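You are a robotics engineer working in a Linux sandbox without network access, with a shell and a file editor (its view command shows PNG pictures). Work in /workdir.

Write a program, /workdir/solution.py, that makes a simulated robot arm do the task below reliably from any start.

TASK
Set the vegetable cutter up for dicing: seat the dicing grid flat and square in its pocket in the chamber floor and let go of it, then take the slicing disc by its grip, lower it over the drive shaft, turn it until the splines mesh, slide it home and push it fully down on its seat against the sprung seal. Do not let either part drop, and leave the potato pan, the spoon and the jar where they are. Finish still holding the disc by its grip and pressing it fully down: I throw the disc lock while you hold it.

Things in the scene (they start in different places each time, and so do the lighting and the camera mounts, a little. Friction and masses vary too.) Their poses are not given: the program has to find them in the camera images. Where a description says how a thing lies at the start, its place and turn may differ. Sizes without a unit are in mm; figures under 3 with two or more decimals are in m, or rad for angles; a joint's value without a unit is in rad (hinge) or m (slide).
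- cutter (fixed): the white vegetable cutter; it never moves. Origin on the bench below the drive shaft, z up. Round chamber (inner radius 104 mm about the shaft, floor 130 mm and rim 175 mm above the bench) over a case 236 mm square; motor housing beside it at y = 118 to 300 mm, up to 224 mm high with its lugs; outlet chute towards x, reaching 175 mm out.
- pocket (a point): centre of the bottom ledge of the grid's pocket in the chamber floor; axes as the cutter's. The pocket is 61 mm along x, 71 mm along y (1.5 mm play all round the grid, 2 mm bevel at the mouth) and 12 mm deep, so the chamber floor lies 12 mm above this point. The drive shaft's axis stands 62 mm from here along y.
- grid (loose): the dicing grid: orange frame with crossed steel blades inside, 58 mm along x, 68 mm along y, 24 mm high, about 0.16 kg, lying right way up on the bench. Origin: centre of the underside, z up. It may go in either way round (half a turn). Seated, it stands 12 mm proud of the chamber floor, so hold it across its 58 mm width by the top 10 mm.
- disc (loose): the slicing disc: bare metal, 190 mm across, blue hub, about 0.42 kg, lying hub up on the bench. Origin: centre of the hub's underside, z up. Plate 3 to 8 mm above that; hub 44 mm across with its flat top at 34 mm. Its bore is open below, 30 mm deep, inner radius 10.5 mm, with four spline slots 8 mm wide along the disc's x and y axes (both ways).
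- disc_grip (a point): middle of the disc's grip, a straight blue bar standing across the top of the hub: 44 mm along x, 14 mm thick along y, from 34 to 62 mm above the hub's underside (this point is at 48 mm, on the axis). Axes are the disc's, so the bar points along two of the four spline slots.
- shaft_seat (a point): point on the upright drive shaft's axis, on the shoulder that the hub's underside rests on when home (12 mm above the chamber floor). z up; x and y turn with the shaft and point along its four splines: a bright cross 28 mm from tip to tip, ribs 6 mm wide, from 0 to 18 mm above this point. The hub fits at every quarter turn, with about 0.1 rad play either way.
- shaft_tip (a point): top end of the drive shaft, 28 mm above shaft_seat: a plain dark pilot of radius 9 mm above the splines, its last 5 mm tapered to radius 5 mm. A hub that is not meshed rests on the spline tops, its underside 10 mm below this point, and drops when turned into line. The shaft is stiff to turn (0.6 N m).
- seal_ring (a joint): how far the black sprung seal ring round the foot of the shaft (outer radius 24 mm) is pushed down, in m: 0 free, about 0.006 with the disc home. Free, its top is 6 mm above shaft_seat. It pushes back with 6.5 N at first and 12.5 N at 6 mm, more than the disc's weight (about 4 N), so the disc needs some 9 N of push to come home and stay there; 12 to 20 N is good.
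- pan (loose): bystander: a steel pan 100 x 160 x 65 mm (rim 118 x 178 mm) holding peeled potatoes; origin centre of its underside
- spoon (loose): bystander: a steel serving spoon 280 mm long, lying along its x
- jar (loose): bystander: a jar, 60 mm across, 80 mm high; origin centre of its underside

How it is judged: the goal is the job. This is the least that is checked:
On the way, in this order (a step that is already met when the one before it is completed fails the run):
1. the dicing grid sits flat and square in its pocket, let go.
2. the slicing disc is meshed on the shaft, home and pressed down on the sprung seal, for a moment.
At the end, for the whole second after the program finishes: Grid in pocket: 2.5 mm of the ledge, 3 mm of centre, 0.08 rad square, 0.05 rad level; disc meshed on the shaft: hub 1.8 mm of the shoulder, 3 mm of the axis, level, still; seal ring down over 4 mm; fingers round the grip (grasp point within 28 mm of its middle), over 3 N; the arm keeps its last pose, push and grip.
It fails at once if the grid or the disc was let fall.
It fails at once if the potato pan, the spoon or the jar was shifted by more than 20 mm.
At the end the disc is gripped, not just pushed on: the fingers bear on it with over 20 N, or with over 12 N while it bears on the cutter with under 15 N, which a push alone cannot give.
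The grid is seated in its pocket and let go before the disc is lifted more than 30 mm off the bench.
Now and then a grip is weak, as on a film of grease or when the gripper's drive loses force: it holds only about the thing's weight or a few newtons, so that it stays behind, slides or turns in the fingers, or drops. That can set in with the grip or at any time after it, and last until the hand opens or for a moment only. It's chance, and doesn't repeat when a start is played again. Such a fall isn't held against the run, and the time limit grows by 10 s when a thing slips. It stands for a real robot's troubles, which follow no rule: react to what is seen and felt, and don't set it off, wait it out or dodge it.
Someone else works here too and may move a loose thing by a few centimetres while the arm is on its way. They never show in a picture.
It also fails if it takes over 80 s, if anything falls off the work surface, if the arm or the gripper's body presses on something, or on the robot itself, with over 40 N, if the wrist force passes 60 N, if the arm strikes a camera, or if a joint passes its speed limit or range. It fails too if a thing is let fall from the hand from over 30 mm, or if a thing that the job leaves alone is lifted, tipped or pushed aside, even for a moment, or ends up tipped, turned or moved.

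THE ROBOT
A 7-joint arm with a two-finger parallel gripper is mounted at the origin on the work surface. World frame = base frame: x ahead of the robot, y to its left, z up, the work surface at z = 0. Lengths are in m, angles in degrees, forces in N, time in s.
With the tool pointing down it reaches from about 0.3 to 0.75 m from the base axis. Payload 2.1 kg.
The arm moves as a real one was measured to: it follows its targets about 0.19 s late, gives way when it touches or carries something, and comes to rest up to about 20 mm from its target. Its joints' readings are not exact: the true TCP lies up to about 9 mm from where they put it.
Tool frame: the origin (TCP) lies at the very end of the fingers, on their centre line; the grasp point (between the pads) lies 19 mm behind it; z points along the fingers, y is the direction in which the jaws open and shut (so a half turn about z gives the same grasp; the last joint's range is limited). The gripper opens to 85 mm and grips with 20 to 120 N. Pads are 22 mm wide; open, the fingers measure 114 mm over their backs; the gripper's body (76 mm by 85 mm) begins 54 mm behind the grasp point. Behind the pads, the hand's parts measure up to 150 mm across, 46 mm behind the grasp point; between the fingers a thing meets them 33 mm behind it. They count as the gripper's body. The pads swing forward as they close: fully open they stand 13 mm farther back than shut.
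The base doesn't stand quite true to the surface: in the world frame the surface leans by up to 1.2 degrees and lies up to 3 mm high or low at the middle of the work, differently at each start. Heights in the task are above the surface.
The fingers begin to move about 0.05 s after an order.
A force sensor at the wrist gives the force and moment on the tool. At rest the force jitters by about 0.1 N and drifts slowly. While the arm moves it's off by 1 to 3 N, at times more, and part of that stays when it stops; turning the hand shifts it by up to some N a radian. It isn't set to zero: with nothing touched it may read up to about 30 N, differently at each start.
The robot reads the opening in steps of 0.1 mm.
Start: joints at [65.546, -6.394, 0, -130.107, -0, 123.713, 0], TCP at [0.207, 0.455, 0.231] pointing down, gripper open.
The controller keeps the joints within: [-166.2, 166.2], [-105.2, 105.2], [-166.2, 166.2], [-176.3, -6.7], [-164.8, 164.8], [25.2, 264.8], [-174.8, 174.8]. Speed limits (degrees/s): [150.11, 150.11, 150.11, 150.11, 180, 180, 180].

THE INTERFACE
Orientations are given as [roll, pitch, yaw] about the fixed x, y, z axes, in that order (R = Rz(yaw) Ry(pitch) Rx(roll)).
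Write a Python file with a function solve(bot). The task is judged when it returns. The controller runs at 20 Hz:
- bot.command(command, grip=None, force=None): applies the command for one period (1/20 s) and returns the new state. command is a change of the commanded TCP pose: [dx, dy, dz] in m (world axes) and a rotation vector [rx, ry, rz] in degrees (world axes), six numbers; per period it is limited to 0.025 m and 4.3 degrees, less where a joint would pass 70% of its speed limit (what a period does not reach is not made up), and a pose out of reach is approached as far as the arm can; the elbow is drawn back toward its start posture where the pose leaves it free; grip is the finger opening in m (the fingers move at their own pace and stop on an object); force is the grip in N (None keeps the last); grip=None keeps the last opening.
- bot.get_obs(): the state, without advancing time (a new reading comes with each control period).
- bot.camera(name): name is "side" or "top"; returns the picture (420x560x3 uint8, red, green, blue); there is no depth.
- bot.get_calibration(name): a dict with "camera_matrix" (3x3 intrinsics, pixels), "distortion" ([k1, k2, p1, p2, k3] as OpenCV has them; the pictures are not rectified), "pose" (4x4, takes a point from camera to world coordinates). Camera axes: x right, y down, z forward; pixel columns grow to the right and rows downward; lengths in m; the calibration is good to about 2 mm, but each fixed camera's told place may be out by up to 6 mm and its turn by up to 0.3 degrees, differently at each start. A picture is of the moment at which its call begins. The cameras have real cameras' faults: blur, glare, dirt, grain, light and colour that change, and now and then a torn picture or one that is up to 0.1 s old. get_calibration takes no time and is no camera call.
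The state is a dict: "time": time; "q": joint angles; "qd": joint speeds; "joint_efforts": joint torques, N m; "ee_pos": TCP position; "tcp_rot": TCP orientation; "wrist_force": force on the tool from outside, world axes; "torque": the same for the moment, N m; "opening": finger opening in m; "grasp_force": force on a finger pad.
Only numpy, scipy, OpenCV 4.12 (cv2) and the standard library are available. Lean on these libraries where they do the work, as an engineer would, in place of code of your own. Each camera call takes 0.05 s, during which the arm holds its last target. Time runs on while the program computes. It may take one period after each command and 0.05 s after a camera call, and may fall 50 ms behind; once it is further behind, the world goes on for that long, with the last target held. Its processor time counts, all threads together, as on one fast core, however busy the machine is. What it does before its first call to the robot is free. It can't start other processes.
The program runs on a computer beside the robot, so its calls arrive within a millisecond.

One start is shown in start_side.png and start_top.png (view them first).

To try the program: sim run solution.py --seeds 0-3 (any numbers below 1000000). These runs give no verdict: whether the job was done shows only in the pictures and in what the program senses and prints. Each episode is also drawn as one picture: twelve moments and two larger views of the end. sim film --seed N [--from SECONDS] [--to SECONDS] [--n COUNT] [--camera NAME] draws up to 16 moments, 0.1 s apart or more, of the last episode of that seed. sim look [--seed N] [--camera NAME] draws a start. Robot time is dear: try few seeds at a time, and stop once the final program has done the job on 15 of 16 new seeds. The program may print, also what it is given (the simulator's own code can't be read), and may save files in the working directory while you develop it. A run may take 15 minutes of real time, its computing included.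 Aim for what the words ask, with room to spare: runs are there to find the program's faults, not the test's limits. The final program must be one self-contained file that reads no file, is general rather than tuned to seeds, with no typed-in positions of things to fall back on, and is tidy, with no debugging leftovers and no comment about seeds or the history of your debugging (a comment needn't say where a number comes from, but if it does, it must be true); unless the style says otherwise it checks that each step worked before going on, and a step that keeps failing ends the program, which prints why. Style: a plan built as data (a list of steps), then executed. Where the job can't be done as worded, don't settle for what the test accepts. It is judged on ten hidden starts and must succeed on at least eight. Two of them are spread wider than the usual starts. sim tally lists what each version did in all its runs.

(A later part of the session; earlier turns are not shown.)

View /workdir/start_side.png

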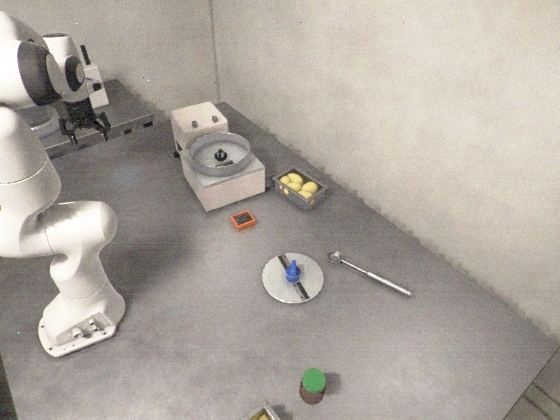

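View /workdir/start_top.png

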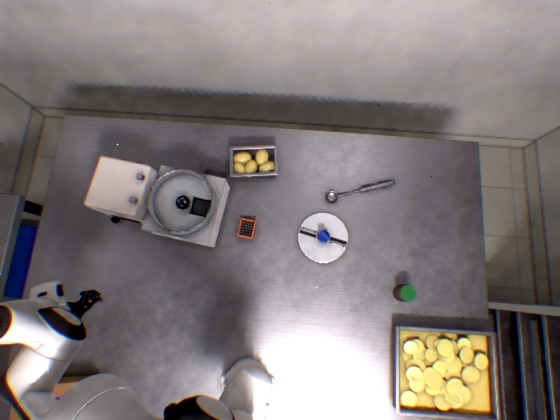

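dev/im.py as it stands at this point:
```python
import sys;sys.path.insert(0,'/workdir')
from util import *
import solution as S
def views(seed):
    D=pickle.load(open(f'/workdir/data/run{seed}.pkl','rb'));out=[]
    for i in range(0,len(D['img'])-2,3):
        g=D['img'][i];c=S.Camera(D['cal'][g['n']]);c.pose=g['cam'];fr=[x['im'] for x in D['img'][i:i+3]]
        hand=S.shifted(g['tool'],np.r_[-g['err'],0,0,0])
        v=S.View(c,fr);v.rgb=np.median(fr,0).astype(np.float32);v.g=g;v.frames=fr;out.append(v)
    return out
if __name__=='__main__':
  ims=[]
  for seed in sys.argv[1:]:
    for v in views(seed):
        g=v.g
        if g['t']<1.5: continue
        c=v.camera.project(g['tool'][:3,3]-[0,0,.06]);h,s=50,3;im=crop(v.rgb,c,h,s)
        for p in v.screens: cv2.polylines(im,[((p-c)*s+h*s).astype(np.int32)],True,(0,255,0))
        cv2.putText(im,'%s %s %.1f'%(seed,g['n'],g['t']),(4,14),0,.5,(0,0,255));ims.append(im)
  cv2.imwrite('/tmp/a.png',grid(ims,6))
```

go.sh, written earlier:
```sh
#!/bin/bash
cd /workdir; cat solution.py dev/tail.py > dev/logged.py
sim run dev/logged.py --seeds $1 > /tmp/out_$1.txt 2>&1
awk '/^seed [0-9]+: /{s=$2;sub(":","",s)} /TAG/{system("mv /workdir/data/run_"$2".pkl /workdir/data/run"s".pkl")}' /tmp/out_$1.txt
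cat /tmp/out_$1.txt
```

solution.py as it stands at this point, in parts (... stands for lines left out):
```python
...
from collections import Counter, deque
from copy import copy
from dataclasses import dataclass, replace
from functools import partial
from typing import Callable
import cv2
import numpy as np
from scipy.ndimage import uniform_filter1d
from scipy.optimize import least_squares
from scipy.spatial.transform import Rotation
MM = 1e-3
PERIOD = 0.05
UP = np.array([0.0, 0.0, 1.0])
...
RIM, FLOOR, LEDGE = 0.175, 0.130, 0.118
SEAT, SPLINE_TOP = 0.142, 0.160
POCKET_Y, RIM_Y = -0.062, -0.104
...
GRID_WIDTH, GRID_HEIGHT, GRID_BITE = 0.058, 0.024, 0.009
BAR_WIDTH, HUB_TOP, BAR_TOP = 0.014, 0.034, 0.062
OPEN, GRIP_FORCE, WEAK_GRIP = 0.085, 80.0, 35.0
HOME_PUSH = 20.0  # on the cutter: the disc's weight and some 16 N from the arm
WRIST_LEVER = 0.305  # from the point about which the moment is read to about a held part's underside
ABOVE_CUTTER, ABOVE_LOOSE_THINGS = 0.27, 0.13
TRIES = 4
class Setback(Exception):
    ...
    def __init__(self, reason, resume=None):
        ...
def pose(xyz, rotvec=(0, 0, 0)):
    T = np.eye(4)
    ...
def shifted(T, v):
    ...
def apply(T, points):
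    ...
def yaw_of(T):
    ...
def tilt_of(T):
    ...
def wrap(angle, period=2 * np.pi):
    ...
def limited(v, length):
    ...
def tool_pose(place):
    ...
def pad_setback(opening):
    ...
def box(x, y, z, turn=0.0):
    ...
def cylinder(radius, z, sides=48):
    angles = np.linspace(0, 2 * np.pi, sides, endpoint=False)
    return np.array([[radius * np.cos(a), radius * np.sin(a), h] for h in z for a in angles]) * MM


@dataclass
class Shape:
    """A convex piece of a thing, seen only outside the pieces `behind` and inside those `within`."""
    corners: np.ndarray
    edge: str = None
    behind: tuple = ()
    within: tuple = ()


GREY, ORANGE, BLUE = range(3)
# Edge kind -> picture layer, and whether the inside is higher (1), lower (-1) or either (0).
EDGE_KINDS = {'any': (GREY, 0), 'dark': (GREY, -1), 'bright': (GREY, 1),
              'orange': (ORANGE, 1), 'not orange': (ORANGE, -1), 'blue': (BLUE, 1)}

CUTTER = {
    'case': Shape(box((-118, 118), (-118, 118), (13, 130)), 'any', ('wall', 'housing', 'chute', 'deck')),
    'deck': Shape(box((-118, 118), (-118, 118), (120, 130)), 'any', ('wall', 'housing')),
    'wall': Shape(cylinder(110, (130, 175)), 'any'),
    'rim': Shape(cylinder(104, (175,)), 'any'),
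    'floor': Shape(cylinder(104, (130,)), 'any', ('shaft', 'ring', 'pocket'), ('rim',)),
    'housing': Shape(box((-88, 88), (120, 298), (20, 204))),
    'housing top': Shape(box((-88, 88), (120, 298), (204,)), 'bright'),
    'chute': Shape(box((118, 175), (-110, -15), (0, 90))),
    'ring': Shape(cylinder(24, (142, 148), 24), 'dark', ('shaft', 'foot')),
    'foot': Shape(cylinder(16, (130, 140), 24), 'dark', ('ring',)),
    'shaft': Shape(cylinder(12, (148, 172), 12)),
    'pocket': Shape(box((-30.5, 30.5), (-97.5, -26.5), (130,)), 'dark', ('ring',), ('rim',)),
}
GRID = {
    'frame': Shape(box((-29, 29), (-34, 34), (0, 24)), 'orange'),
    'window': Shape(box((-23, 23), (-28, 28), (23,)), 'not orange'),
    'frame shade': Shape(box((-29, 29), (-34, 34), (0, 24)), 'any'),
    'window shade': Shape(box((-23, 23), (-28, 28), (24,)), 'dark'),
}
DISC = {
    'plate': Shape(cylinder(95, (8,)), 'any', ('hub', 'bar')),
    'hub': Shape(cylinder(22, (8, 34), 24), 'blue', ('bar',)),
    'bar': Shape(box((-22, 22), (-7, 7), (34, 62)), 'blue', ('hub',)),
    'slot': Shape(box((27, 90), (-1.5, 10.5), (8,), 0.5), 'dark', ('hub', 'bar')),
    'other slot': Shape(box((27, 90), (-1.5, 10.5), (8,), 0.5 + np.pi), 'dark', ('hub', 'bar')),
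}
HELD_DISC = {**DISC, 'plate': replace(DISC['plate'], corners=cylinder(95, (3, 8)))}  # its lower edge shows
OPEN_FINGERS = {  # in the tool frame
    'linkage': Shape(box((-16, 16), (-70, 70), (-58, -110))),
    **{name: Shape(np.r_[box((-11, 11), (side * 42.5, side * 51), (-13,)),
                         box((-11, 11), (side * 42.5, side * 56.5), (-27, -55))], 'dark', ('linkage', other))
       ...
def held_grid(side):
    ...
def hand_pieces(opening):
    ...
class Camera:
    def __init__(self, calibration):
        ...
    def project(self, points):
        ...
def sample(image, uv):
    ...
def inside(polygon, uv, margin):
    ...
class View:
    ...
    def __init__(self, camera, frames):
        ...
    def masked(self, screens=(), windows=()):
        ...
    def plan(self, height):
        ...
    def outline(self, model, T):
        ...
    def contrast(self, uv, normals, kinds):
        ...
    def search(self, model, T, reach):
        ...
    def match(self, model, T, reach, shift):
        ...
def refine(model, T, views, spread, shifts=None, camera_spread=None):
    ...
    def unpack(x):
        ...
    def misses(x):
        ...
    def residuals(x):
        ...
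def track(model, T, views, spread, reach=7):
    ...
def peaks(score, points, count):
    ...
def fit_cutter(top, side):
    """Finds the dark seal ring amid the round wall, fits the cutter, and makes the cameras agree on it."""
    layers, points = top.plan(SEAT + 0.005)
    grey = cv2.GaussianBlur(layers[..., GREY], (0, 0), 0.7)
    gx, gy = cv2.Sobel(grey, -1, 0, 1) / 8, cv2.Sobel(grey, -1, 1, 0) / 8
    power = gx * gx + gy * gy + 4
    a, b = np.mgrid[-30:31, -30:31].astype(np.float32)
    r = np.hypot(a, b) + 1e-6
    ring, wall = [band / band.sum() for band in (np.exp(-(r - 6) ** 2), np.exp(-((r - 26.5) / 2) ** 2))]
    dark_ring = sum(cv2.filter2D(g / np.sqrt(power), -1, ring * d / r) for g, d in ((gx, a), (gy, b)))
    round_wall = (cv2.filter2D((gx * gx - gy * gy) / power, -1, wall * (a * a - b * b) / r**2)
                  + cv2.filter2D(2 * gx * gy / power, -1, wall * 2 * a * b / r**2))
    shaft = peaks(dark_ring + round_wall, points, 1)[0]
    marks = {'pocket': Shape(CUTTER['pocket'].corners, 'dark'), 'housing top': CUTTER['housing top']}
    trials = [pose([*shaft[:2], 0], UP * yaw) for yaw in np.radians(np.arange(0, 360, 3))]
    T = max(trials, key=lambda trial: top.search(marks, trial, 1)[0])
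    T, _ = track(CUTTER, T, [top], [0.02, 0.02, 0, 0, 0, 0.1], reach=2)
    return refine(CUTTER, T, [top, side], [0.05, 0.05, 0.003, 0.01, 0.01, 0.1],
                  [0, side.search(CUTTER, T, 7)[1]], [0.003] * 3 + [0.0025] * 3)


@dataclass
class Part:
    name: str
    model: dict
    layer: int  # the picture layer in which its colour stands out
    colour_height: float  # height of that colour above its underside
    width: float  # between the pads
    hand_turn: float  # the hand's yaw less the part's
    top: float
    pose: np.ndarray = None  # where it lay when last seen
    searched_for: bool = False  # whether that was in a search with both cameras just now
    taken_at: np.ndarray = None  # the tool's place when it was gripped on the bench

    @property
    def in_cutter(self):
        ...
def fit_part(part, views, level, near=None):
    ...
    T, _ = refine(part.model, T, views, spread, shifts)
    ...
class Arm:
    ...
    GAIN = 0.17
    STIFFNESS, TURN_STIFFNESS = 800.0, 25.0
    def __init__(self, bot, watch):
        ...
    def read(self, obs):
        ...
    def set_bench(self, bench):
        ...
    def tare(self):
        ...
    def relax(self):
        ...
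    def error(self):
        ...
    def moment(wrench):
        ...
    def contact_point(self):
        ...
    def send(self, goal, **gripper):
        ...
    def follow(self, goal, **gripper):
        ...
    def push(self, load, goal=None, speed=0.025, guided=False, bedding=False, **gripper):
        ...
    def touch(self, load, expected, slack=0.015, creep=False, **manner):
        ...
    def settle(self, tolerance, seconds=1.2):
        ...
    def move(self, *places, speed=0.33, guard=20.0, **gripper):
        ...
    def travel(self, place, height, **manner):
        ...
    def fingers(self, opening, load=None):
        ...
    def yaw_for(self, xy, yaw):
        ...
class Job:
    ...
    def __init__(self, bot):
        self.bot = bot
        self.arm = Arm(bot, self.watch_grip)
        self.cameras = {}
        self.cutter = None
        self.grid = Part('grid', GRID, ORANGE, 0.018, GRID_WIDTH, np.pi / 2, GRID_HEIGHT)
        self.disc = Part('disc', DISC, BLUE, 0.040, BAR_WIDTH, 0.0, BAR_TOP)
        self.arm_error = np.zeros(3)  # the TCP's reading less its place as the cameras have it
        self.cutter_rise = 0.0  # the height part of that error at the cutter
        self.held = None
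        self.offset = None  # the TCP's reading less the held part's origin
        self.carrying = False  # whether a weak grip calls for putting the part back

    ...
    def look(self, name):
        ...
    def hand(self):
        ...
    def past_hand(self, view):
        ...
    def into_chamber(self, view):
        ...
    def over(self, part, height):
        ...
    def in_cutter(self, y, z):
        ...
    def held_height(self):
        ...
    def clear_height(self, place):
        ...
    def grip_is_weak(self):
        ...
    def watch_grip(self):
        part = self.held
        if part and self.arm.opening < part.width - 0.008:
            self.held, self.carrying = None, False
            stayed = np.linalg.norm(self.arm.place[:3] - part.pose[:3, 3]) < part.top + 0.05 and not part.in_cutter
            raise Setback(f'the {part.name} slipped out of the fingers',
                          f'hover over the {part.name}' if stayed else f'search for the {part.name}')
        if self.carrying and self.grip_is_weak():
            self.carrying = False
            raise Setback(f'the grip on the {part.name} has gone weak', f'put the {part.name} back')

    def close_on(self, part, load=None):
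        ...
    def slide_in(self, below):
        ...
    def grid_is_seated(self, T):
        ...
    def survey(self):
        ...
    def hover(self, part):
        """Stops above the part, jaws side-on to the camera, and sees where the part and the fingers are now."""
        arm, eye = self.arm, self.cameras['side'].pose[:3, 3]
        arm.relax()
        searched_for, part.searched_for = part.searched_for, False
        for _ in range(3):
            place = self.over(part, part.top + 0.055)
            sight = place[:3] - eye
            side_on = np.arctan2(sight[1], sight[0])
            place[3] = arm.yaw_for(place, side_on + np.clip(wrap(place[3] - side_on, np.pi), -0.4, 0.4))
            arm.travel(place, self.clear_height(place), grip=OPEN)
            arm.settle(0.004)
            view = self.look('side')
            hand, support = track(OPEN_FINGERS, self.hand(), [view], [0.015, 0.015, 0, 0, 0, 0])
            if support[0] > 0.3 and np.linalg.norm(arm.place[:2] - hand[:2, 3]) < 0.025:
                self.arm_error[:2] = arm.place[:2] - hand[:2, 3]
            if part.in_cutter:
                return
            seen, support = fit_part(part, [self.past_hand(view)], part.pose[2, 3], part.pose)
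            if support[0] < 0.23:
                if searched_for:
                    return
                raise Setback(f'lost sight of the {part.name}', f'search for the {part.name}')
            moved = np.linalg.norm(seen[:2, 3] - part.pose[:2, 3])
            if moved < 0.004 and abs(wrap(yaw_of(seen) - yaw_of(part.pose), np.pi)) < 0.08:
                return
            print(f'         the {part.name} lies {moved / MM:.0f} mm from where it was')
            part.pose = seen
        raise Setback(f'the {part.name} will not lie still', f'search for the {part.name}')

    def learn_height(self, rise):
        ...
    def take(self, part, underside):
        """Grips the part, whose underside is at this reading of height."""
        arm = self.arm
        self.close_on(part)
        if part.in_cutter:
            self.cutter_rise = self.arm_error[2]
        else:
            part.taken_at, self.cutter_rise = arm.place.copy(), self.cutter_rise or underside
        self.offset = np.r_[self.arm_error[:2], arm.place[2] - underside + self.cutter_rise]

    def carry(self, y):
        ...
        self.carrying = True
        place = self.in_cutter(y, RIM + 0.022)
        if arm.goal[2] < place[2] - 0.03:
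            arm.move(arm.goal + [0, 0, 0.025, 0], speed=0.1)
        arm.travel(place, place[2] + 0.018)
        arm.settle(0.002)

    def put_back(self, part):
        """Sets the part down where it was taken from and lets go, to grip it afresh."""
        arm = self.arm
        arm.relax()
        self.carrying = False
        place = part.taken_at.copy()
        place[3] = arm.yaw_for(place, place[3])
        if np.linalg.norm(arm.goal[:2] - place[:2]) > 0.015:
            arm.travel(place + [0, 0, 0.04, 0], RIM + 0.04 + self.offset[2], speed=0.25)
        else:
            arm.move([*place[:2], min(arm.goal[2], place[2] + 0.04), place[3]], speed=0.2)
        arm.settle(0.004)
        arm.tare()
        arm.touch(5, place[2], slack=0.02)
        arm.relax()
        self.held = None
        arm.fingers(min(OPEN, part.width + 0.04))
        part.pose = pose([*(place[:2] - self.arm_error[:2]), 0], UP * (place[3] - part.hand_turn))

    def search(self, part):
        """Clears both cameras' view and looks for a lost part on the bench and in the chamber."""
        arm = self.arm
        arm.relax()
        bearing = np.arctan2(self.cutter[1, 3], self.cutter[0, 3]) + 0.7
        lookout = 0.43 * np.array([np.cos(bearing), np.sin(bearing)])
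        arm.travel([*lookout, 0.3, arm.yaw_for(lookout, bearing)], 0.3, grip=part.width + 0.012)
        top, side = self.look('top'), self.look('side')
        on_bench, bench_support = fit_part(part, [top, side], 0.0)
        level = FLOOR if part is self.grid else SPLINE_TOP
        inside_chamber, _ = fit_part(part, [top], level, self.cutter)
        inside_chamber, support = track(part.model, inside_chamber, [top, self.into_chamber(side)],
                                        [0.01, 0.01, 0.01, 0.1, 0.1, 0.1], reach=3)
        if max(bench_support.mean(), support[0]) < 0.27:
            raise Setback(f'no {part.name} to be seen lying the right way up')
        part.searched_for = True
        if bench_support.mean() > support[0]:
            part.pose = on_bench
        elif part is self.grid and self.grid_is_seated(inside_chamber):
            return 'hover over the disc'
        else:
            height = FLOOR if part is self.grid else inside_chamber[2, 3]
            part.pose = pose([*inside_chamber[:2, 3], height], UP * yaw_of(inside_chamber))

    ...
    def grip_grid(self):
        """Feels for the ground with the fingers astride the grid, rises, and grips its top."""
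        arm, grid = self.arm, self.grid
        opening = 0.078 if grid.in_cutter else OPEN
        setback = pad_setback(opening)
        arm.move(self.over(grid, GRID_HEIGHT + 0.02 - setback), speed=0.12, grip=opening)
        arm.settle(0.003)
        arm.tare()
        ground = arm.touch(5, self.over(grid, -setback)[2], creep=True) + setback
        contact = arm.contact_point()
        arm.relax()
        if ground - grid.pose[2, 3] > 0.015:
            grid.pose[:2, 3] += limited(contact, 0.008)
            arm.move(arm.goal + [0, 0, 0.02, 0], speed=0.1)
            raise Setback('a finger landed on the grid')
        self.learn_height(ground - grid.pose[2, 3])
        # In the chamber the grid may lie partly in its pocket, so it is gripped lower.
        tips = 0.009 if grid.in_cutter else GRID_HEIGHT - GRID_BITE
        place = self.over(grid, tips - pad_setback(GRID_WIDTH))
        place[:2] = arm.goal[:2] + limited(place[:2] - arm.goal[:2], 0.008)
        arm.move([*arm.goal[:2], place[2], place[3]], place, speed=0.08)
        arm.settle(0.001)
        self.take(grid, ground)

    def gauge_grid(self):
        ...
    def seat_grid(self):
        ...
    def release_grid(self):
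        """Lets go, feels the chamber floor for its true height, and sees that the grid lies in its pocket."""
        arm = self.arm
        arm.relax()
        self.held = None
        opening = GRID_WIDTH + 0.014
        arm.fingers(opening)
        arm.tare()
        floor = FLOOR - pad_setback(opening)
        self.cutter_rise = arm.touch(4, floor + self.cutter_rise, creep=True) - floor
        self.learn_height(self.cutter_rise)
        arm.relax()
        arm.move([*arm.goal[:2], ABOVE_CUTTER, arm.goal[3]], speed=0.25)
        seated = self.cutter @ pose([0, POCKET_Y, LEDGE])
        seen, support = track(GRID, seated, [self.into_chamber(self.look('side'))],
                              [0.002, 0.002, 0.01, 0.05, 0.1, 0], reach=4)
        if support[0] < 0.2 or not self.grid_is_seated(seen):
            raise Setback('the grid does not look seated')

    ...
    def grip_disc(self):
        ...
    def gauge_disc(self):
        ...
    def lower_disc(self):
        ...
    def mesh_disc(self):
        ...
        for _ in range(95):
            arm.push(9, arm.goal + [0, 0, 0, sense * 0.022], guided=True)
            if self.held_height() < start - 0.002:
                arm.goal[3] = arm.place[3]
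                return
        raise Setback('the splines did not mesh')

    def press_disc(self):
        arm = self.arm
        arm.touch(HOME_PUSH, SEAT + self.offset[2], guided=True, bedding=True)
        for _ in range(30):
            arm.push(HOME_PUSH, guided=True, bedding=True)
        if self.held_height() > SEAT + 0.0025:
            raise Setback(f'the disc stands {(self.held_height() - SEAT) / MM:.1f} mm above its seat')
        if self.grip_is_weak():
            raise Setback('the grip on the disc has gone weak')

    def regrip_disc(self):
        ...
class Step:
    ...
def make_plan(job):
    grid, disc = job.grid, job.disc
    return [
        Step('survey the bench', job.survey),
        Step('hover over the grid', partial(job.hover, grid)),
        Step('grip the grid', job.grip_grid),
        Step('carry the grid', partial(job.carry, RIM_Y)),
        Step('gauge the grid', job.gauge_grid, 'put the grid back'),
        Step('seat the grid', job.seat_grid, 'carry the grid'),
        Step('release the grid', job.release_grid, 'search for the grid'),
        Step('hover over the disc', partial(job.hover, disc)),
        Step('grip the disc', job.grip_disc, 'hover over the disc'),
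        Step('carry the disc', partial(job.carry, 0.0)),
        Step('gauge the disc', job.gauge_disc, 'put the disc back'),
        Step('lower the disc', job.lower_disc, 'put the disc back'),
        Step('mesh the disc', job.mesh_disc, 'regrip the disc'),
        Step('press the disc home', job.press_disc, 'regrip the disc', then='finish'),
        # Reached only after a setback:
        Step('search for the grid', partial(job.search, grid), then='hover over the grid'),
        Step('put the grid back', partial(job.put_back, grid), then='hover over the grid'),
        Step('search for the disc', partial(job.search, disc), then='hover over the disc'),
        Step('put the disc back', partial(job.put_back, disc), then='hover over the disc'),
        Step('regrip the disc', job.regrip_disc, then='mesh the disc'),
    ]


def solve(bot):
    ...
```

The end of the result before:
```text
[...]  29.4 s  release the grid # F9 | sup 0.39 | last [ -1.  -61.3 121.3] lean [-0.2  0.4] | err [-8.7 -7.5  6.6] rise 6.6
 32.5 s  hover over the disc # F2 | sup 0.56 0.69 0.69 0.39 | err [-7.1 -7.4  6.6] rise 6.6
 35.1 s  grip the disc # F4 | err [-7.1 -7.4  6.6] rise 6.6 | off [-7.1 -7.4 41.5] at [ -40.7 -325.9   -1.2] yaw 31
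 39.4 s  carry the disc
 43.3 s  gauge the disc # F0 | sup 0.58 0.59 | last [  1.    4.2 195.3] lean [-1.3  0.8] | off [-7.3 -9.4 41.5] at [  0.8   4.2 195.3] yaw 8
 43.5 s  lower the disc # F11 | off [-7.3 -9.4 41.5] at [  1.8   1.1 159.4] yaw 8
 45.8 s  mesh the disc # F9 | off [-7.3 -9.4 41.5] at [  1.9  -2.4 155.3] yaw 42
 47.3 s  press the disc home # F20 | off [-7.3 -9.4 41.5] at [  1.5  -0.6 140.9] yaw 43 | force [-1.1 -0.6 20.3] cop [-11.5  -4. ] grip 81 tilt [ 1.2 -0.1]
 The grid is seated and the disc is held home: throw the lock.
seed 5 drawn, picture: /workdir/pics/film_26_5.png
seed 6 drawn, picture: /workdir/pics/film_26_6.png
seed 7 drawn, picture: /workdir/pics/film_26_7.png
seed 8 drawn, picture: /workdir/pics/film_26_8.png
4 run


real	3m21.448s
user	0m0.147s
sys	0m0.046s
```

```bash
cd /workdir/dev; cat > ph.py <<'E'
import sys
from im import *
from solution import *
np.set_printoptions(precision=1,suppress=True,linewidth=170)
def show(seed,step,last,dt=.25):
    D=pickle.load(open(f'../data/run{seed}.pkl','rb'));L=[l for l in D['obs'] if l['step']==step];A=lambda k:np.array([l[k] for l in L]);t=A('time');w=np.c_[A('wrist_force'),A('torque')]-A('zero');P=A('place');E=A('err');G=A('goal');TR=A('trim')
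    print(seed,step)
    for t0 in np.arange(max(t[0],t[-1]-last),t[-1]-.1,dt):
        m=(t>=t0)&(t<t0+dt);f=w[m].mean(0)
        if m.any(): print(round(t0,1),(P[m].mean(0)[:3]-P[-1,:3])*1e3,'goal',(G[m].mean(0)[:2]-P[-1,:2])*1e3,'M',Arm.moment(f)*1e3,'F',f[:3],'rot',np.degrees(E[m].mean(0)[3:]),'trim',np.degrees(TR[m].mean(0)[3:]))
if __name__=='__main__':
  for a in sys.argv[1:]:
    s,st,l=a.split(',');show(s,st,float(l))
E
python3 ph.py "5,seat the grid,3" "8,seat the grid,2" "5,press the disc home,5" "7,press the disc home,5"; python3 - <<'E'
import pickle
L=pickle.load(open('../data/run6.pkl','rb'))['obs']
for l in L:
    if 33.3<l['time']<36.2: print(round(l['time'],2),round(l['opening']*1e3,1),round(l['grasp_force'],1),round(l['place'][2]*1e3,1),end=' | ')
E
```

```text
5 seat the grid
24.5 [-4.9 -3.6 43.4] goal [ 0.4 -3.8] M [ -6.5  31.1 -10.5] F [ 0.1  0.  -0.2] rot [ 0.2 -0.   0.2] trim [-0.1 -1.5 -0.3]
24.8 [-3.2 -4.1 32.4] goal [ 0.3 -4.3] M [25.7 75.4  3.2] F [ 0.3 -0.1 -0.2] rot [0.2 0.1 0.3] trim [ 0.  -1.4 -0.1]
25.0 [-1.8 -4.7 26.8] goal [ 0.3 -4.3] M [49.1 93.7 -0.4] F [ 0.3 -0.2  0.1] rot [0.2 0.1 0.4] trim [ 0.2 -1.3  0.2]
25.3 [-0.4 -4.8 21.6] goal [ 0.3 -4.3] M [-26.8  61.1  -5.5] F [0.2 0.1 0.1] rot [0.1 0.1 0.4] trim [ 0.3 -1.2  0.6]
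25.5 [ 0.7 -4.8 15. ] goal [ 0.3 -4.3] M [-48.1  83.4   2. ] F [0.1 0.2 0.8] rot [0.2 0.1 0.1] trim [ 0.4 -1.1  0.8]
25.8 [ 1.8 -4.4 11.1] goal [ 0.3 -4.3] M [-75.7 -31.8 -33.6] F [-0.7 -0.5  3.8] rot [ 0.1  0.1 -0.1] trim [ 0.5 -1.   0.7]
26.0 [ 2.1 -4.2 11. ] goal [ 0.3 -4.3] M [-106.1  -53.5  -34.6] F [-1.  -0.4  4.7] rot [ 0.1  0.2 -0.1] trim [ 0.6 -0.9  0.7]
26.3 [ 2.1 -4.1 10.6] goal [-0.4 -2.9] M [-166.8  -30.9  -38.6] F [-0.9 -0.8  6.5] rot [ 0.1  0.2 -0.1] trim [ 0.7 -0.7  0.6]
26.5 [ 2.  -3.9 10.4] goal [-0.7 -1.2] M [-179.9  -26.6  -26.1] F [-0.4 -1.6  7.5] rot [ 0.1  0.3 -0.1] trim [ 0.8 -0.5  0.5]
26.8 [ 2.  -3.7 10.3] goal [-0.1 -0.3] M [-176.2   32.4  -10.6] F [ 0.4 -1.7  7.4] rot [ 0.1  0.3 -0.1] trim [ 0.9 -0.3  0.4]
27.0 [ 0.4 -1.3  7.7] goal [0.4 1.2] M [ 1.  67.  83.3] F [ 2.8 -1.2  0.8] rot [-0.1  0.1 -0.1] trim [ 0.9 -0.1  0.4]
27.3 [-0.   0.   0.3] goal [0.5 1.4] M [ 230.8 -231.3  115.8] F [-2.3 -2.6  8.7] rot [-0.2 -0.  -0.1] trim [ 1.  -0.2  0.5]
8 seat the grid
27.4 [-1.2 -3.7 18.6] goal [-0.5 -3.5] M [ 25.9 -37.2  -6. ] F [-0.1 -0.2  0.1] rot [0.  0.1 0.1] trim [-0.5 -1.5 -0.2]
27.6 [-0.2 -3.6 12.8] goal [-0.5 -3.5] M [-12.7 -10.1 -15.1] F [-0.5 -0.2  2.5] rot [0.  0.  0.1] trim [-0.5 -1.5 -0.1]
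27.9 [ 0.4 -3.3 11.6] goal [-0.5 -3.5] M [-77.3 -26.4 -41.6] F [-1.4 -0.5  5.5] rot [0.  0.1 0. ] trim [-0.5 -1.4 -0.1]
28.1 [ 0.4 -3.2 11.5] goal [-0.7 -2.4] M [-108.8   -4.9  -49.1] F [-1.5 -0.7  6.9] rot [0.  0.1 0. ] trim [-0.5 -1.3 -0.1]
28.4 [ 0.3 -3.1 11.3] goal [-0.9 -0.4] M [-116.7    0.8  -32.3] F [-1.  -1.3  7.3] rot [ 0.   0.2 -0. ] trim [-0.5 -1.2 -0.1]
28.6 [ 0.2 -2.5 10.4] goal [-1.   0.9] M [ 85.3 -53.4 -25.7] F [ 1.  -0.7  2.3] rot [ 0.   0.2 -0.2] trim [-0.5 -1.  -0.2]
28.9 [-0.2 -0.1  2.5] goal [-1.3  0.7] M [ 71.6 159.9 -46. ] F [ 1.5 -0.4  3.4] rot [-0.   0.3 -0.4] trim [-0.4 -0.8 -0.3]
29.1 [-0.  0. -0.] goal [-1.3  0.7] M [ 44.9 201.8 -18. ] F [ 0.3 -0.4  7.7] rot [ 0.   0.2 -0.4] trim [-0.3 -0.5 -0.4]
5 press the disc home
48.3 [ 0.1 -1.4  9.6] goal [-0.2 -1.3] M [ -42.4 -101.5  202.9] F [0.4 0.2 4.5] rot [ 0.1 -0.5 -0.4] trim [0.3 0.3 0.5]
48.5 [-0.1 -1.6  5. ] goal [-0.2 -1.3] M [ -79.5 -114.2  230.6] F [-1.2 -0.7  8.3] rot [ 0.2 -0.6 -1.8] trim [0.1 0.1 0.9]
48.8 [-0.2 -1.4  3.9] goal [-0.2 -1.3] M [ -66.6 -172.2  236.8] F [-1.6 -1.2  9.7] rot [ 0.2 -0.5 -2. ] trim [-0.  -0.1  1.4]
49.0 [-0.  -0.9  1.3] goal [-0.2 -1.3] M [-192.7 -198.7  235.1] F [-2.2 -1.5 13.3] rot [ 0.2 -0.1 -2. ] trim [-0.2 -0.5  1.8]
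49.3 [ 0.1 -0.4  0.4] goal [-0.2 -1.3] M [-170.  -274.   197.3] F [-3.  -2.3 16.9] rot [ 0.1  0.2 -2.1] trim [-0.6 -0.9  2.3]
49.5 [-0.1 -0.2  0.1] goal [-0.2 -1.3] M [ -90.4 -176.4   99.5] F [-2.3 -1.7 18.1] rot [ 0.1  0.9 -2.4] trim [-0.9 -1.4  2.6]
49.8 [-0.1 -0.1 -0. ] goal [-0.2 -1.3] M [95.6 23.3 48.2] F [-1.5 -1.3 19.2] rot [ 0.   1.7 -2.6] trim [-0.9 -1.6  2.7]
50.0 [-0.  0.  0.] goal [-0.2 -1.3] M [119.6  68.7  48.6] F [-1.2 -0.8 19.3] rot [-0.1  2.1 -2.6] trim [-0.7 -1.5  2.8]
50.3 [-0.  0.  0.] goal [-0.2 -1.3] M [146.7 107.3  25.7] F [-1.3 -0.4 19.7] rot [-0.1  2.2 -2.6] trim [-0.4 -1.3  2.9]
50.5 [-0.  0.  0.] goal [-0.2 -1.3] M [139.9 105.2  25.6] F [-1.4  0.  19.8] rot [-0.1  2.2 -2.6] trim [-0.2 -1.1  2.9]
50.8 [-0.  0.  0.] goal [-0.2 -1.3] M [118.   97.8  92.7] F [-1.2  0.1 19.7] rot [-0.1  2.2 -2.6] trim [ 0.1 -0.9  3. ]
7 press the disc home
50.0 [ 0.8 -0.4 10.5] goal [-0.   3.7] M [-37.3 -99.1  64.3] F [3.1 1.4 3.3] rot [ 0.1 -0.4 -0.4] trim [-0.1  1.1  0.4]
50.3 [ 1.  -0.5  5.6] goal [-0.   3.7] M [-100.1  -99.2  114.7] F [1.  0.5 7.3] rot [ 0.1 -0.6 -1.7] trim [-0.3  0.9  0.6]
50.5 [ 1.  -0.4  5.5] goal [-0.   3.7] M [-134.2  -99.6   91.7] F [ 1.  -0.1  8.2] rot [ 0.1 -0.6 -1.8] trim [-0.5  0.7  0.8]
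50.8 [ 1.  -0.3  3.5] goal [-0.   3.7] M [ -91.  -172.4  105.5] F [ 0.  -1.  10.3] rot [ 0.2 -0.6 -1.8] trim [-0.7  0.5  1. ]
51.0 [ 0.9 -0.1  1.1] goal [-0.   3.7] M [-151.9 -196.5   99. ] F [-1.5 -1.9 15. ] rot [ 0.3 -0.4 -1.9] trim [-0.9  0.1  1.2]
51.3 [0.8 0.1 0.6] goal [-0.   3.7] M [-247.2 -258.4   81.5] F [-2.8 -2.5 18.4] rot [ 0.5 -0.3 -1.9] trim [-1.3 -0.3  1.4]
51.5 [0.5 0.1 0.3] goal [-0.   3.7] M [-144.  -263.4   67.4] F [-2.5 -2.1 19. ] rot [ 0.7  0.2 -2.1] trim [-1.7 -0.8  1.5]
51.8 [0.1 0.1 0.1] goal [-0.   3.7] M [ 9.9 23.2 45.3] F [-1.2 -1.7 19.2] rot [ 0.8  1.  -2.2] trim [-1.9 -1.2  1.6]
52.0 [-0.   0.1  0. ] goal [-0.   3.7] M [-25.4 252.5  19.2] F [-0.5 -0.9 19.5] rot [ 0.7  1.4 -2.3] trim [-1.9 -0.9  1.7]
52.3 [-0.   0.1  0. ] goal [-0.   3.7] M [ 25.1 244.2  19.9] F [-0.9 -0.8 20.2] rot [ 0.8  1.5 -2.3] trim [-1.9 -0.4  1.7]
52.5 [-0.  0.  0.] goal [-0.   3.7] M [ 47.9 247.6   7.9] F [-1.1 -0.5 20.5] rot [ 0.8  1.5 -2.3] trim [-1.8  0.1  1.8]
33.33 23.0 1.8 39.6 | 33.38 20.2 1.6 39.6 | 33.43 17.2 0.0 39.8 | 33.48 14.2 1.6 40.1 | 33.53 12.6 77.9 40.3 | 33.58 12.6 77.9 40.7 | 33.63 12.6 78.0 40.7 | 33.68 12.6 78.0 40.7 | 33.73 13.3 39.8 40.8 | 33.78 13.7 21.3 40.7 | 33.83 13.7 19.3 40.7 | 33.88 13.7 19.1 40.7 | 33.93 13.7 19.0 40.7 | 33.98 13.7 19.0 40.7 | 34.03 13.7 19.0 40.7 | 34.08 13.7 19.0 40.7 | 34.13 13.7 19.0 40.8 | 34.18 13.7 19.0 40.7 | 34.23 13.7 19.0 40.7 | 34.28 13.7 19.0 40.7 | 34.33 13.7 19.0 40.7 | 34.38 13.7 19.0 40.7 | 34.43 13.7 19.0 40.7 | 34.48 13.7 19.0 40.7 | 34.53 13.7 19.0 40.7 | 34.58 13.7 19.0 40.7 | 34.63 13.7 19.0 40.7 | 34.68 13.7 19.0 40.7 | 34.73 13.7 19.0 40.7 | 34.78 13.7 19.0 40.7 | 34.83 13.7 19.0 40.7 | 34.88 13.7 19.0 40.7 | 34.93 13.7 19.0 40.7 | 34.98 13.7 19.0 40.6 | 35.03 13.7 19.0 40.6 | 35.08 13.7 19.0 40.4 | 35.13 13.7 19.0 40.3 | 35.18 13.7 19.8 40.0 | 35.23 13.7 19.2 39.9 | 35.28 13.7 19.1 39.9 | 35.33 13.7 19.0 39.9 | 35.38 13.7 19.0 39.9 | 35.43 13.7 19.0 39.9 | 35.48 18.9 1.1 39.9 | 35.53 24.9 0.0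 39.8 | 35.58 30.9 0.0 39.9 | 35.63 36.9 0.0 39.9 | 35.68 42.9 0.0 39.9 | 35.73 48.8 0.0 39.9 | 35.78 53.6 0.0 39.9 | 35.83 53.9 0.0 39.9 | 35.88 53.9 0.0 39.9 | 35.93 53.9 0.0 39.9 | 35.98 53.9 0.0 39.9 | 36.03 53.9 0.0 39.9 | 36.08 59.9 0.0 39.8 | 36.13 66.9 0.0 39.9 | 36.18 73.9 0.0 39.9 |
```

```bash
cd /workdir/dev; python3 ph.py "7,seat the grid,2.5" "6,seat the grid,1.5"; cat > t13.py <<'E'
from im import *
from solution import *
np.set_printoptions(precision=1,suppress=True,linewidth=190)
sets={'ring':['ring','foot'],'rim':['rim','wall'],'floor':['floor'],'deck':['deck'],'case':['case'],'house':['housing top'],'all':list(CUTTER)}
print(list(sets));A=[]
for seed in range(9):
    V=views(seed);g=V[-1].g;C=g['cutter'];row=[]
    for k,n in((1,'side'),):
        v=V[k];v.camera.pose=[x for x in V if x.g['n']==n][-1].g['cam']
        for name,ks in sets.items():
            M={k:(s if k in ks else replace(s,edge=None)) for k,s in CUTTER.items()}
            T,s=refine(M,C,[v],[.01,.01,0,0,0,0]);row+=list((np.linalg.inv(C)@T)[:2,3]*1e3)
    A.append(row);print(seed,np.array(row))
print(np.mean(A,0),'\n',np.std(A,0))
E
python3 t13.py
```

```text
7 seat the grid
22.6 [-3.1 -4.2 27.6] goal [ 0.1 -3.8] M [ -9.8  78.4 -17.6] F [ 0.2 -0.   0.1] rot [0.1 0.1 0.4] trim [ 0.5 -1.1  0.1]
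22.8 [-1.7 -4.5 22.2] goal [ 0.1 -3.8] M [-3.7  3.  -5.8] F [-0.  -0.   0.3] rot [0.1 0.1 0.4] trim [ 0.6 -1.   0.4]
23.1 [-0.4 -4.4 15.6] goal [ 0.1 -3.8] M [-21.4 -32.5  -7.9] F [-0.2  0.1  0.6] rot [0.1 0.1 0.2] trim [ 0.7 -0.9  0.7]
23.3 [ 0.7 -4.  11.3] goal [ 0.1 -3.8] M [-88.1 -75.1 -15.6] F [-1.  -0.5  3.7] rot [ 0.1  0.1 -0.1] trim [ 0.7 -0.9  0.7]
23.6 [ 0.9 -3.8 11.2] goal [ 0.1 -3.8] M [-99.5 -39.7 -14.8] F [-1.1 -0.5  4.5] rot [ 0.1  0.1 -0.1] trim [ 0.8 -0.8  0.6]
23.8 [ 1.  -3.7 11. ] goal [-0.2 -2.6] M [-109.6  -16.5  -18.1] F [-1.1 -0.9  5.8] rot [ 0.   0.1 -0. ] trim [ 0.8 -0.6  0.6]
24.1 [ 1.  -3.5 10.8] goal [-0.6 -0.7] M [-117.3   -8.1  -15.8] F [-0.8 -1.7  6.9] rot [ 0.   0.2 -0. ] trim [ 0.8 -0.5  0.5]
24.3 [ 0.9 -3.2 10.6] goal [-0.4  0.6] M [-85.5  17.5  -7.4] F [-0.3 -2.1  7.3] rot [ 0.   0.2 -0.1] trim [ 0.9 -0.4  0.5]
24.6 [ 0.2 -1.   8. ] goal [-0.2  1.7] M [117.5 -36.9  57.6] F [ 0.5 -2.   2.4] rot [-0.1  0.1 -0.1] trim [ 0.9 -0.2  0.4]
24.8 [-0.1  0.1  0.1] goal [-0.4  1.8] M [ 230.  -146.4  114.8] F [-1.6 -3.   6.8] rot [-0.1 -0.2 -0.2] trim [ 1.2 -0.3  0.6]
6 seat the grid
20.8 [-0.6 -0.4 16.9] goal [-0.2 -0.9] M [135.9 -53.1  -4.5] F [-0.1 -0.6  0.1] rot [-0.  -0.   0.4] trim [ 0.3 -1.2  0.3]
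21.0 [ 0.4 -0.4 12.1] goal [-0.2 -0.9] M [102.1  -5.1  -7.3] F [-0.2 -0.5  1.9] rot [-0.   0.1  0.3] trim [ 0.3 -1.2  0.7]
21.3 [ 0.1 -0.2  7.1] goal [-0.2 -0.9] M [ 54.7 -10.6   6.2] F [0.1 0.2 0.1] rot [-0.   0.1 -0. ] trim [ 0.2 -1.1  0.8]
21.5 [-0.2  0.   0.8] goal [-0.2 -0.9] M [-20.   94.8   0.9] F [-0.8  0.   4.7] rot [-0.  -0.  -0.1] trim [ 0.2 -1.1  0.7]
21.8 [0.  0.  0.2] goal [-0.2 -0.9] M [-19.5 131.6 -12.6] F [-1.   0.5  5.1] rot [-0.   0.  -0.1] trim [ 0.2 -1.   0.6]
22.0 [0.  0.  0.1] goal [-0.2 -0.9] M [-65.6 177.  -16.8] F [-1.   0.8  6.9] rot [ 0.   0.1 -0.2] trim [ 0.1 -0.8  0.5]
['ring', 'rim', 'floor', 'deck', 'case', 'house', 'all']
0 [ 1.3  0.8  0.6  0.9  2.3  4.4  7.  12.7 -0.2 -0.4 -1.  -3.  -0.  -0.1]
1 [ 0.6 -1.1  1.7  1.   3.3  2.1 -0.4  7.7 -0.1 -0.6 -1.9 -3.3  0.1 -0.1]
2 [-1.   0.4 -0.3 -0.3  0.7  0.7  3.3  7.   0.7 -0.8 -0.9  1.7 -0.   0. ]
3 [-0.5 -1.5 -0.3  0.5  1.8  1.3  1.4  9.7  0.4  0.4 -0.5 -2.9  0.   0.1]
4 [ 0.6 -0.2  0.3  0.8 -5.  -0.5  1.6 13.  -0.3 -0.2 -0.5 -0.8  0.1  0.1]
5 [ 0.9  0.3  0.7  0.9  2.7  3.3  1.1 12.  -0.3 -0.8 -0.9 -3.4 -0.  -0. ]
6 [ 1.1  0.1  0.3  2.3  4.4  5.5  1.4 12.3  0.1 -0.3 -0.1 -5.1  0.   0.1]
7 [-1.8 -2.4 -0.5  1.2 -0.4  7.8  1.  12.9 -0.4 -0.5 -0.2 -7.1 -0.   0. ]
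8 [ 1.   0.6 -0.6  1.2 -4.  -4.6  0.4  0.1  0.5  0.2 -0.7  0.  -0.   0. ]
[ 0.2 -0.3  0.2  0.9  0.6  2.2  1.9  9.7  0.  -0.3 -0.8 -2.6  0.   0. ] 
 [1.  1.  0.7 0.7 3.1 3.4 2.  4.  0.4 0.4 0.5 2.5 0.  0.1]
```

```bash
cd /workdir/dev; cat > t14.py <<'E'
from im import *
import solution as S
from solution import *
from multiprocessing import Pool
np.set_printoptions(precision=1,suppress=True,linewidth=190)
BASE=dict(CUTTER)
def variant(low,deck,h):
    M=dict(BASE)
    M['case']=replace(M['case'],corners=box((-118,118),(-118,118),(low,130)))
    M['deck']=replace(M['deck'],corners=box((-118,118),(-118,118),deck))
    M['housing top']=replace(M['housing top'],corners=box((-88,88),(120,298),(h,)))
    return M
def one(a):
    seed,var=a;S.CUTTER=M=variant(*var);D=pickle.load(open(f'../data/run{seed}.pkl','rb'));V=views(seed);B=D['bench']
    cams={n:Camera(D['cal'][n]) for n in('top','side')};V[0].camera=cams['top'];V[1].camera=cams['side']
    C,sup=fit_cutter(V[0],V[1]);Ci=np.linalg.inv(C)
    for c in cams.values(): c.pose=Ci@c.pose
    v=[v for v in V if .05<v.g['opening']<.06][-1];v.camera=cams['side'];tool=Ci@B@v.g['tool']
    guess=pose([*tool[:2,3]+[0,.008],RIM],UP*(yaw_of(tool)-np.pi/2));G=held_grid(np.sign(apply(np.linalg.inv(guess),v.camera.pose[:3,3])[0]))
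    T,s=track(G,guess,[v],[.02,.02,0,0,0,0]);off=tool[:3,3]-T[:3,3]
    L=[l for l in D['obs'] if .05<l['opening']<.06 and l['grasp_force']>50];fin=apply(Ci,L[-4]['ee_pos'])-off-[0,POCKET_Y,LEDGE]
    row=[]
    for ks in(['ring','foot'],['rim','wall'],['floor'],['deck'],['case'],['housing top']):
        row.append(refine({k:(s if k in ks else replace(s,edge=None)) for k,s in M.items()},np.eye(4),[V[1]],[.01,.01,0,0,0,0])[0][1,3]*1e3)
    return np.r_[fin*1e3,sup*100,row]
cv2.setNumThreads(0)
with Pool(4) as p:
  for var in[(13,(120,130),204),(12,(130,),202),(12,(126,130),202),(11,(130,),200)]:
    R=np.array(p.map(one,[(s,var) for s in range(9)]));print(var,'\n x',R[:,0],'\n y',R[:,1],'\n z',R[:,2],'\n',R[:,3:].mean(0))
E
OMP_NUM_THREADS=1 OPENBLAS_NUM_THREADS=1 python3 t14.py
```

```text
(13, (120, 130), 204) 
 x [ 0.6  1.   0.7  2.   1.9 -1.   0.2 -0.7  0.9] 
 y [ 0.6  0.2 -0.2  0.8 -0.2  4.2  1.   3.7  3.4] 
 z [ 0.2 -0.2  0.1  0.2  0.2  0.2  0.1  0.5  0.1] 
 [46.2 44.7 -0.3  0.9  2.2  9.7 -0.3 -2.6]
(12, (130,), 202) 
 x [ 0.6  0.6  1.4  3.4  2.  -0.7  0.3  0.1  0.6] 
 y [-0.1  0.6  0.7  2.4 -0.5  4.3  0.2  4.2  3. ] 
 z [ 0.1 -0.4 -0.1 -0.1  0.  -0.1 -0.   0.2 -0.1] 
 [46.5 48.8 -0.9  0.6  1.5  0.   0.  -1.8]
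(12, (126, 130), 202) 
 x [ 0.4  0.4  0.6  2.   1.3 -0.8 -0.3 -0.4  0.8] 
 y [-1.2 -0.3 -0.6  0.3 -2.4  3.1 -0.9  3.3  2.8] 
 z [ 0.2 -0.3  0.   0.1  0.2  0.   0.   0.3 -0.1] 
 [46.5 46.9 -1.8 -0.3  1.   2.1 -0.5 -1.8]
(11, (130,), 200) 
 x [ 0.8  0.4  1.7  3.6  2.2 -0.6  0.4 -0.1  0.6] 
 y [-0.   0.5  0.9  2.3 -0.5  4.5  0.3  4.3  2.7] 
 z [-0.1 -0.6 -0.2 -0.3 -0.1 -0.3 -0.2 -0.  -0.2] 
 [46.5 49.3 -1.4  0.3  0.5 -0.   0.4 -0.8]
```

```bash
cd /workdir; python3 - <<'E'
s=open('solution.py').read()
def rep(a,b):
    global s
    assert s.count(a)==1,a
    s=s.replace(a,b)
rep("(13, 130)","(12, 130)");rep("(120, 130)","(126, 130)");rep("(20, 204)","(20, 202)");rep("(204,)","(202,)")
rep("""    taken_at: np.ndarray = None  # the tool's place when it was gripped on the bench
""","""    taken_at: np.ndarray = None  # the tool's place when it was gripped on the bench
    bench_height: float = None  # what the TCP reads there for the height of its underside
""")
rep("""        if part.in_cutter:
            self.cutter_rise = self.arm_error[2]
        else:
            part.taken_at, self.cutter_rise = arm.place.copy(), self.cutter_rise or underside
        self.offset = np.r_[self.arm_error[:2], arm.place[2] - underside + self.cutter_rise]
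""","""        if not part.in_cutter:
            part.taken_at, part.bench_height = arm.place.copy(), underside
        rise = part.bench_height if self.cutter_rise is None else self.cutter_rise
        self.offset = np.r_[self.arm_error[:2], arm.place[2] - underside + rise]
""")
rep("self.cutter_rise = 0.0  # the height part of that error at the cutter","self.cutter_rise = None  # the height part of that error at the cutter, once felt")
rep("""        self.learn_height(ground - grid.pose[2, 3])
""","""        self.learn_height(ground - grid.pose[2, 3])
""")
rep("""        self.cutter_rise = arm.touch(4, floor + self.cutter_rise, creep=True) - floor
        self.learn_height(self.cutter_rise)
""","""        self.cutter_rise = arm.touch(4, floor + self.grid.bench_height, creep=True) - floor
""")
rep("""    def put_back(self, part):
        \"\"\"Sets the part down where it was taken from and lets go, to grip it afresh.\"\"\"
        arm = self.arm
        arm.relax()
        self.carrying = False
        place = part.taken_at.copy()
        place[3] = arm.yaw_for(place, place[3])
        if np.linalg.norm(arm.goal[:2] - place[:2]) > 0.015:
            arm.travel(place + [0, 0, 0.04, 0], RIM + 0.04 + self.offset[2], speed=0.25)
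        else:
            arm.move([*place[:2], min(arm.goal[2], place[2] + 0.04), place[3]], speed=0.2)
        arm.settle(0.004)
        arm.tare()
        arm.touch(5, place[2], slack=0.02)
        arm.relax()
        self.held = None
        arm.fingers(min(OPEN, part.width + 0.04))
        part.pose = pose([*(place[:2] - self.arm_error[:2]), 0], UP * (place[3] - part.hand_turn))
""","""    def put_back(self, part):
        \"\"\"Sets the part down where it was taken from and lets go.\"\"\"
        arm = self.arm
        arm.relax()
        self.carrying = False
        place = part.taken_at.copy()
        place[3] = arm.yaw_for(place, place[3])
        if arm.place[2] > place[2] + 0.003:
            if np.linalg.norm(arm.goal[:2] - place[:2]) > 0.015:
                arm.travel(place + [0, 0, 0.04, 0], RIM + 0.04 + self.offset[2], speed=0.25)
            else:
                arm.move([*place[:2], min(arm.goal[2], place[2] + 0.04), place[3]], speed=0.2)
            arm.settle(0.004)
            arm.tare()
            arm.touch(5, place[2], slack=0.02)
            arm.relax()
        self.held = None
        arm.fingers(part.width + 0.022)
        if part.in_cutter:
            part.pose = pose([*(place[:2] - self.arm_error[:2]), 0], UP * (place[3] - part.hand_turn))

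    def take_afresh(self, part):
        \"\"\"Puts the part back and grips it again on the spot.\"\"\"
        arm = self.arm
        self.put_back(part)
        arm.move([*arm.goal[:2], part.taken_at[2], arm.goal[3]], speed=0.03)
        arm.settle(0.001)
        self.take(part, part.bench_height)
""")
rep("has gone weak', f'put the {part.name} back')","has gone weak', f'take the {part.name} afresh')")
rep("""        Step('search for the disc',""","""        Step('take the grid afresh', partial(job.take_afresh, grid), then='carry the grid'),
        Step('search for the disc',""")
rep("""        Step('regrip the disc', job.regrip_disc,""","""        Step('take the disc afresh', partial(job.take_afresh, disc), then='carry the disc'),
        Step('regrip the disc', job.regrip_disc,""")
rep("""    def press_disc(self):
""","""    def press_disc(self):
        \"\"\"Presses the disc home and lets it bed down until the push passes through the middle of its seat.\"\"\"
""")
rep("""        for _ in range(30):
            arm.push(HOME_PUSH, guided=True, bedding=True)
""","""        central = deque(maxlen=15)
        for _ in range(60):
            arm.push(HOME_PUSH, guided=True, bedding=True)
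            central.append(np.linalg.norm(arm.contact_point()) < 0.011 and abs(arm.force[2] - HOME_PUSH) < 2)
            if sum(central) == central.maxlen:
                break
""")
rep("""            return 'hover over the disc'
""","""            if self.cutter_rise is None:
                self.cutter_rise = part.bench_height
            return 'hover over the disc'
""")
open('solution.py','w').write(s)
E
cat > dev/fault1.py <<'E'
def FAULT(tag, cur, t, job, k):
    step, t0 = {'0.33806': ('carry the grid', 2.0), '0.36479': ('gauge the grid', 0.2), '0.30715': ('carry the disc', 2.2), '0.31302': ('lower the disc', 0.1)}[tag]
    st = cur.setdefault('f', {'n': 0})
    if st['n'] == 0 and cur['name'] == step and t > t0: st.update(n=1, w=job.held.width); print('FAULT')
    if 1 <= st['n'] <= 8:
        k = dict(k, grip=st['w'] + 0.006 if st['n'] < 8 else st['w'] - 0.012); st['n'] += 1
    return k
E
time dev/go.sh 9-12 dev/fault1.py
```

```text
seed 9: stopped at 8.06 s: the program stopped with an error, or used up its computing time (8.06 s, 1.36 s of it while the program computed)
 peaks : {'wrist_N': 2.28, 'joint_speed': 0.28}; upsets: ['grid was moved 22 mm at 4.2 s']
 Traceback (most recent call last):
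 File "/workdir/dev/logged.py", line 1052, in solve
 _solve(P())
 ~~~~~~^^^^^
 File "/workdir/dev/logged.py", line 997, in solve
 name = step.action() or step.then or names[index + 1]
 ~~~~~~~~~~~^^
 File "/workdir/dev/logged.py", line 1032, in act
 if n.split()[0] in ('hover', 'grip', 'release'): out.append('err %s rise %.1f' % (job.arm_error * 1e3, job.cutter_rise * 1e3))
 ~~~~~~~~~~~~~~~~^~~~~
 TypeError: unsupported operand type(s) for *: 'NoneType' and 'float'
 0.0 s  survey the bench # F0 | sup 0.36 0.39/0.50 0.40/0.48 0.41/0.48 0.30/0.31 0.55/0.55 0.55/0.55 0.35/0.31
 1.5 s  hover over the grid
 the grid lies 22 mm from where it was
seed 10: stopped at 6.11 s: the program stopped with an error, or used up its computing time (6.11 s, 1.06 s of it while the program computed)
 peaks : {'wrist_N': 2.36, 'joint_speed': 0.27}
 Traceback (most recent call last):
 File "/workdir/dev/logged.py", line 1052, in solve
 _solve(P())
 ~~~~~~^^^^^
 File "/workdir/dev/logged.py", line 997, in solve
 name = step.action() or step.then or names[index + 1]
 ~~~~~~~~~~~^^
 File "/workdir/dev/logged.py", line 1032, in act
 if n.split()[0] in ('hover', 'grip', 'release'): out.append('err %s rise %.1f' % (job.arm_error * 1e3, job.cutter_rise * 1e3))
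 ~~~~~~~~~~~~~~~~^~~~~
 TypeError: unsupported operand type(s) for *: 'NoneType' and 'float'
 0.0 s  survey the bench # F0 | sup 0.55 0.55/0.49 0.45/0.42 0.45/0.41 0.22/0.22 0.71/0.59 0.71/0.59 0.51/0.41
 1.4 s  hover over the grid
seed 11: stopped at 7.45 s: the program stopped with an error, or used up its computing time (7.45 s, 1.25 s of it while the program computed)
 peaks : {'wrist_N': 2.38, 'joint_speed': 0.26}
 Traceback (most recent call last):
 File "/workdir/dev/logged.py", line 1052, in solve
 _solve(P())
 ~~~~~~^^^^^
 File "/workdir/dev/logged.py", line 997, in solve
 name = step.action() or step.then or names[index + 1]
 ~~~~~~~~~~~^^
 File "/workdir/dev/logged.py", line 1032, in act
 if n.split()[0] in ('hover', 'grip', 'release'): out.append('err %s rise %.1f' % (job.arm_error * 1e3, job.cutter_rise * 1e3))
 ~~~~~~~~~~~~~~~~^~~~~
 TypeError: unsupported operand type(s) for *: 'NoneType' and 'float'
 0.0 s  survey the bench # F0 | sup 0.27 0.28/0.35 0.35/0.57 0.37/0.57 0.27/0.31 0.29/0.50 0.29/0.51 0.11/0.30
 1.6 s  hover over the grid
seed 12: stopped at 5.59 s: the program stopped with an error, or used up its computing time (5.59 s, 0.94 s of it while the program computed)
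 peaks : {'wrist_N': 2.27, 'joint_speed': 0.27}
 Traceback (most recent call last):
 File "/workdir/dev/logged.py", line 1052, in solve
 _solve(P())
 ~~~~~~^^^^^
 File "/workdir/dev/logged.py", line 997, in solve
 name = step.action() or step.then or names[index + 1]
 ~~~~~~~~~~~^^
 File "/workdir/dev/logged.py", line 1032, in act
 if n.split()[0] in ('hover', 'grip', 'release'): out.append('err %s rise %.1f' % (job.arm_error * 1e3, job.cutter_rise * 1e3))
 ~~~~~~~~~~~~~~~~^~~~~
 TypeError: unsupported operand type(s) for *: 'NoneType' and 'float'
 0.0 s  survey the bench # F0 | sup 0.45 0.54/0.43 0.49/0.49 0.49/0.49 0.28/0.27 0.48/0.72 0.48/0.72 0.25/0.50
 1.2 s  hover over the grid
seed 9 drawn, picture: /workdir/pics/film_30_9.png
seed 10 drawn, picture: /workdir/pics/film_30_10.png
seed 11 drawn, picture: /workdir/pics/film_30_11.png
seed 12 drawn, picture: /workdir/pics/film_30_12.png
4 run


real	0m49.239s
user	0m0.157s
sys	0m0.054s
```

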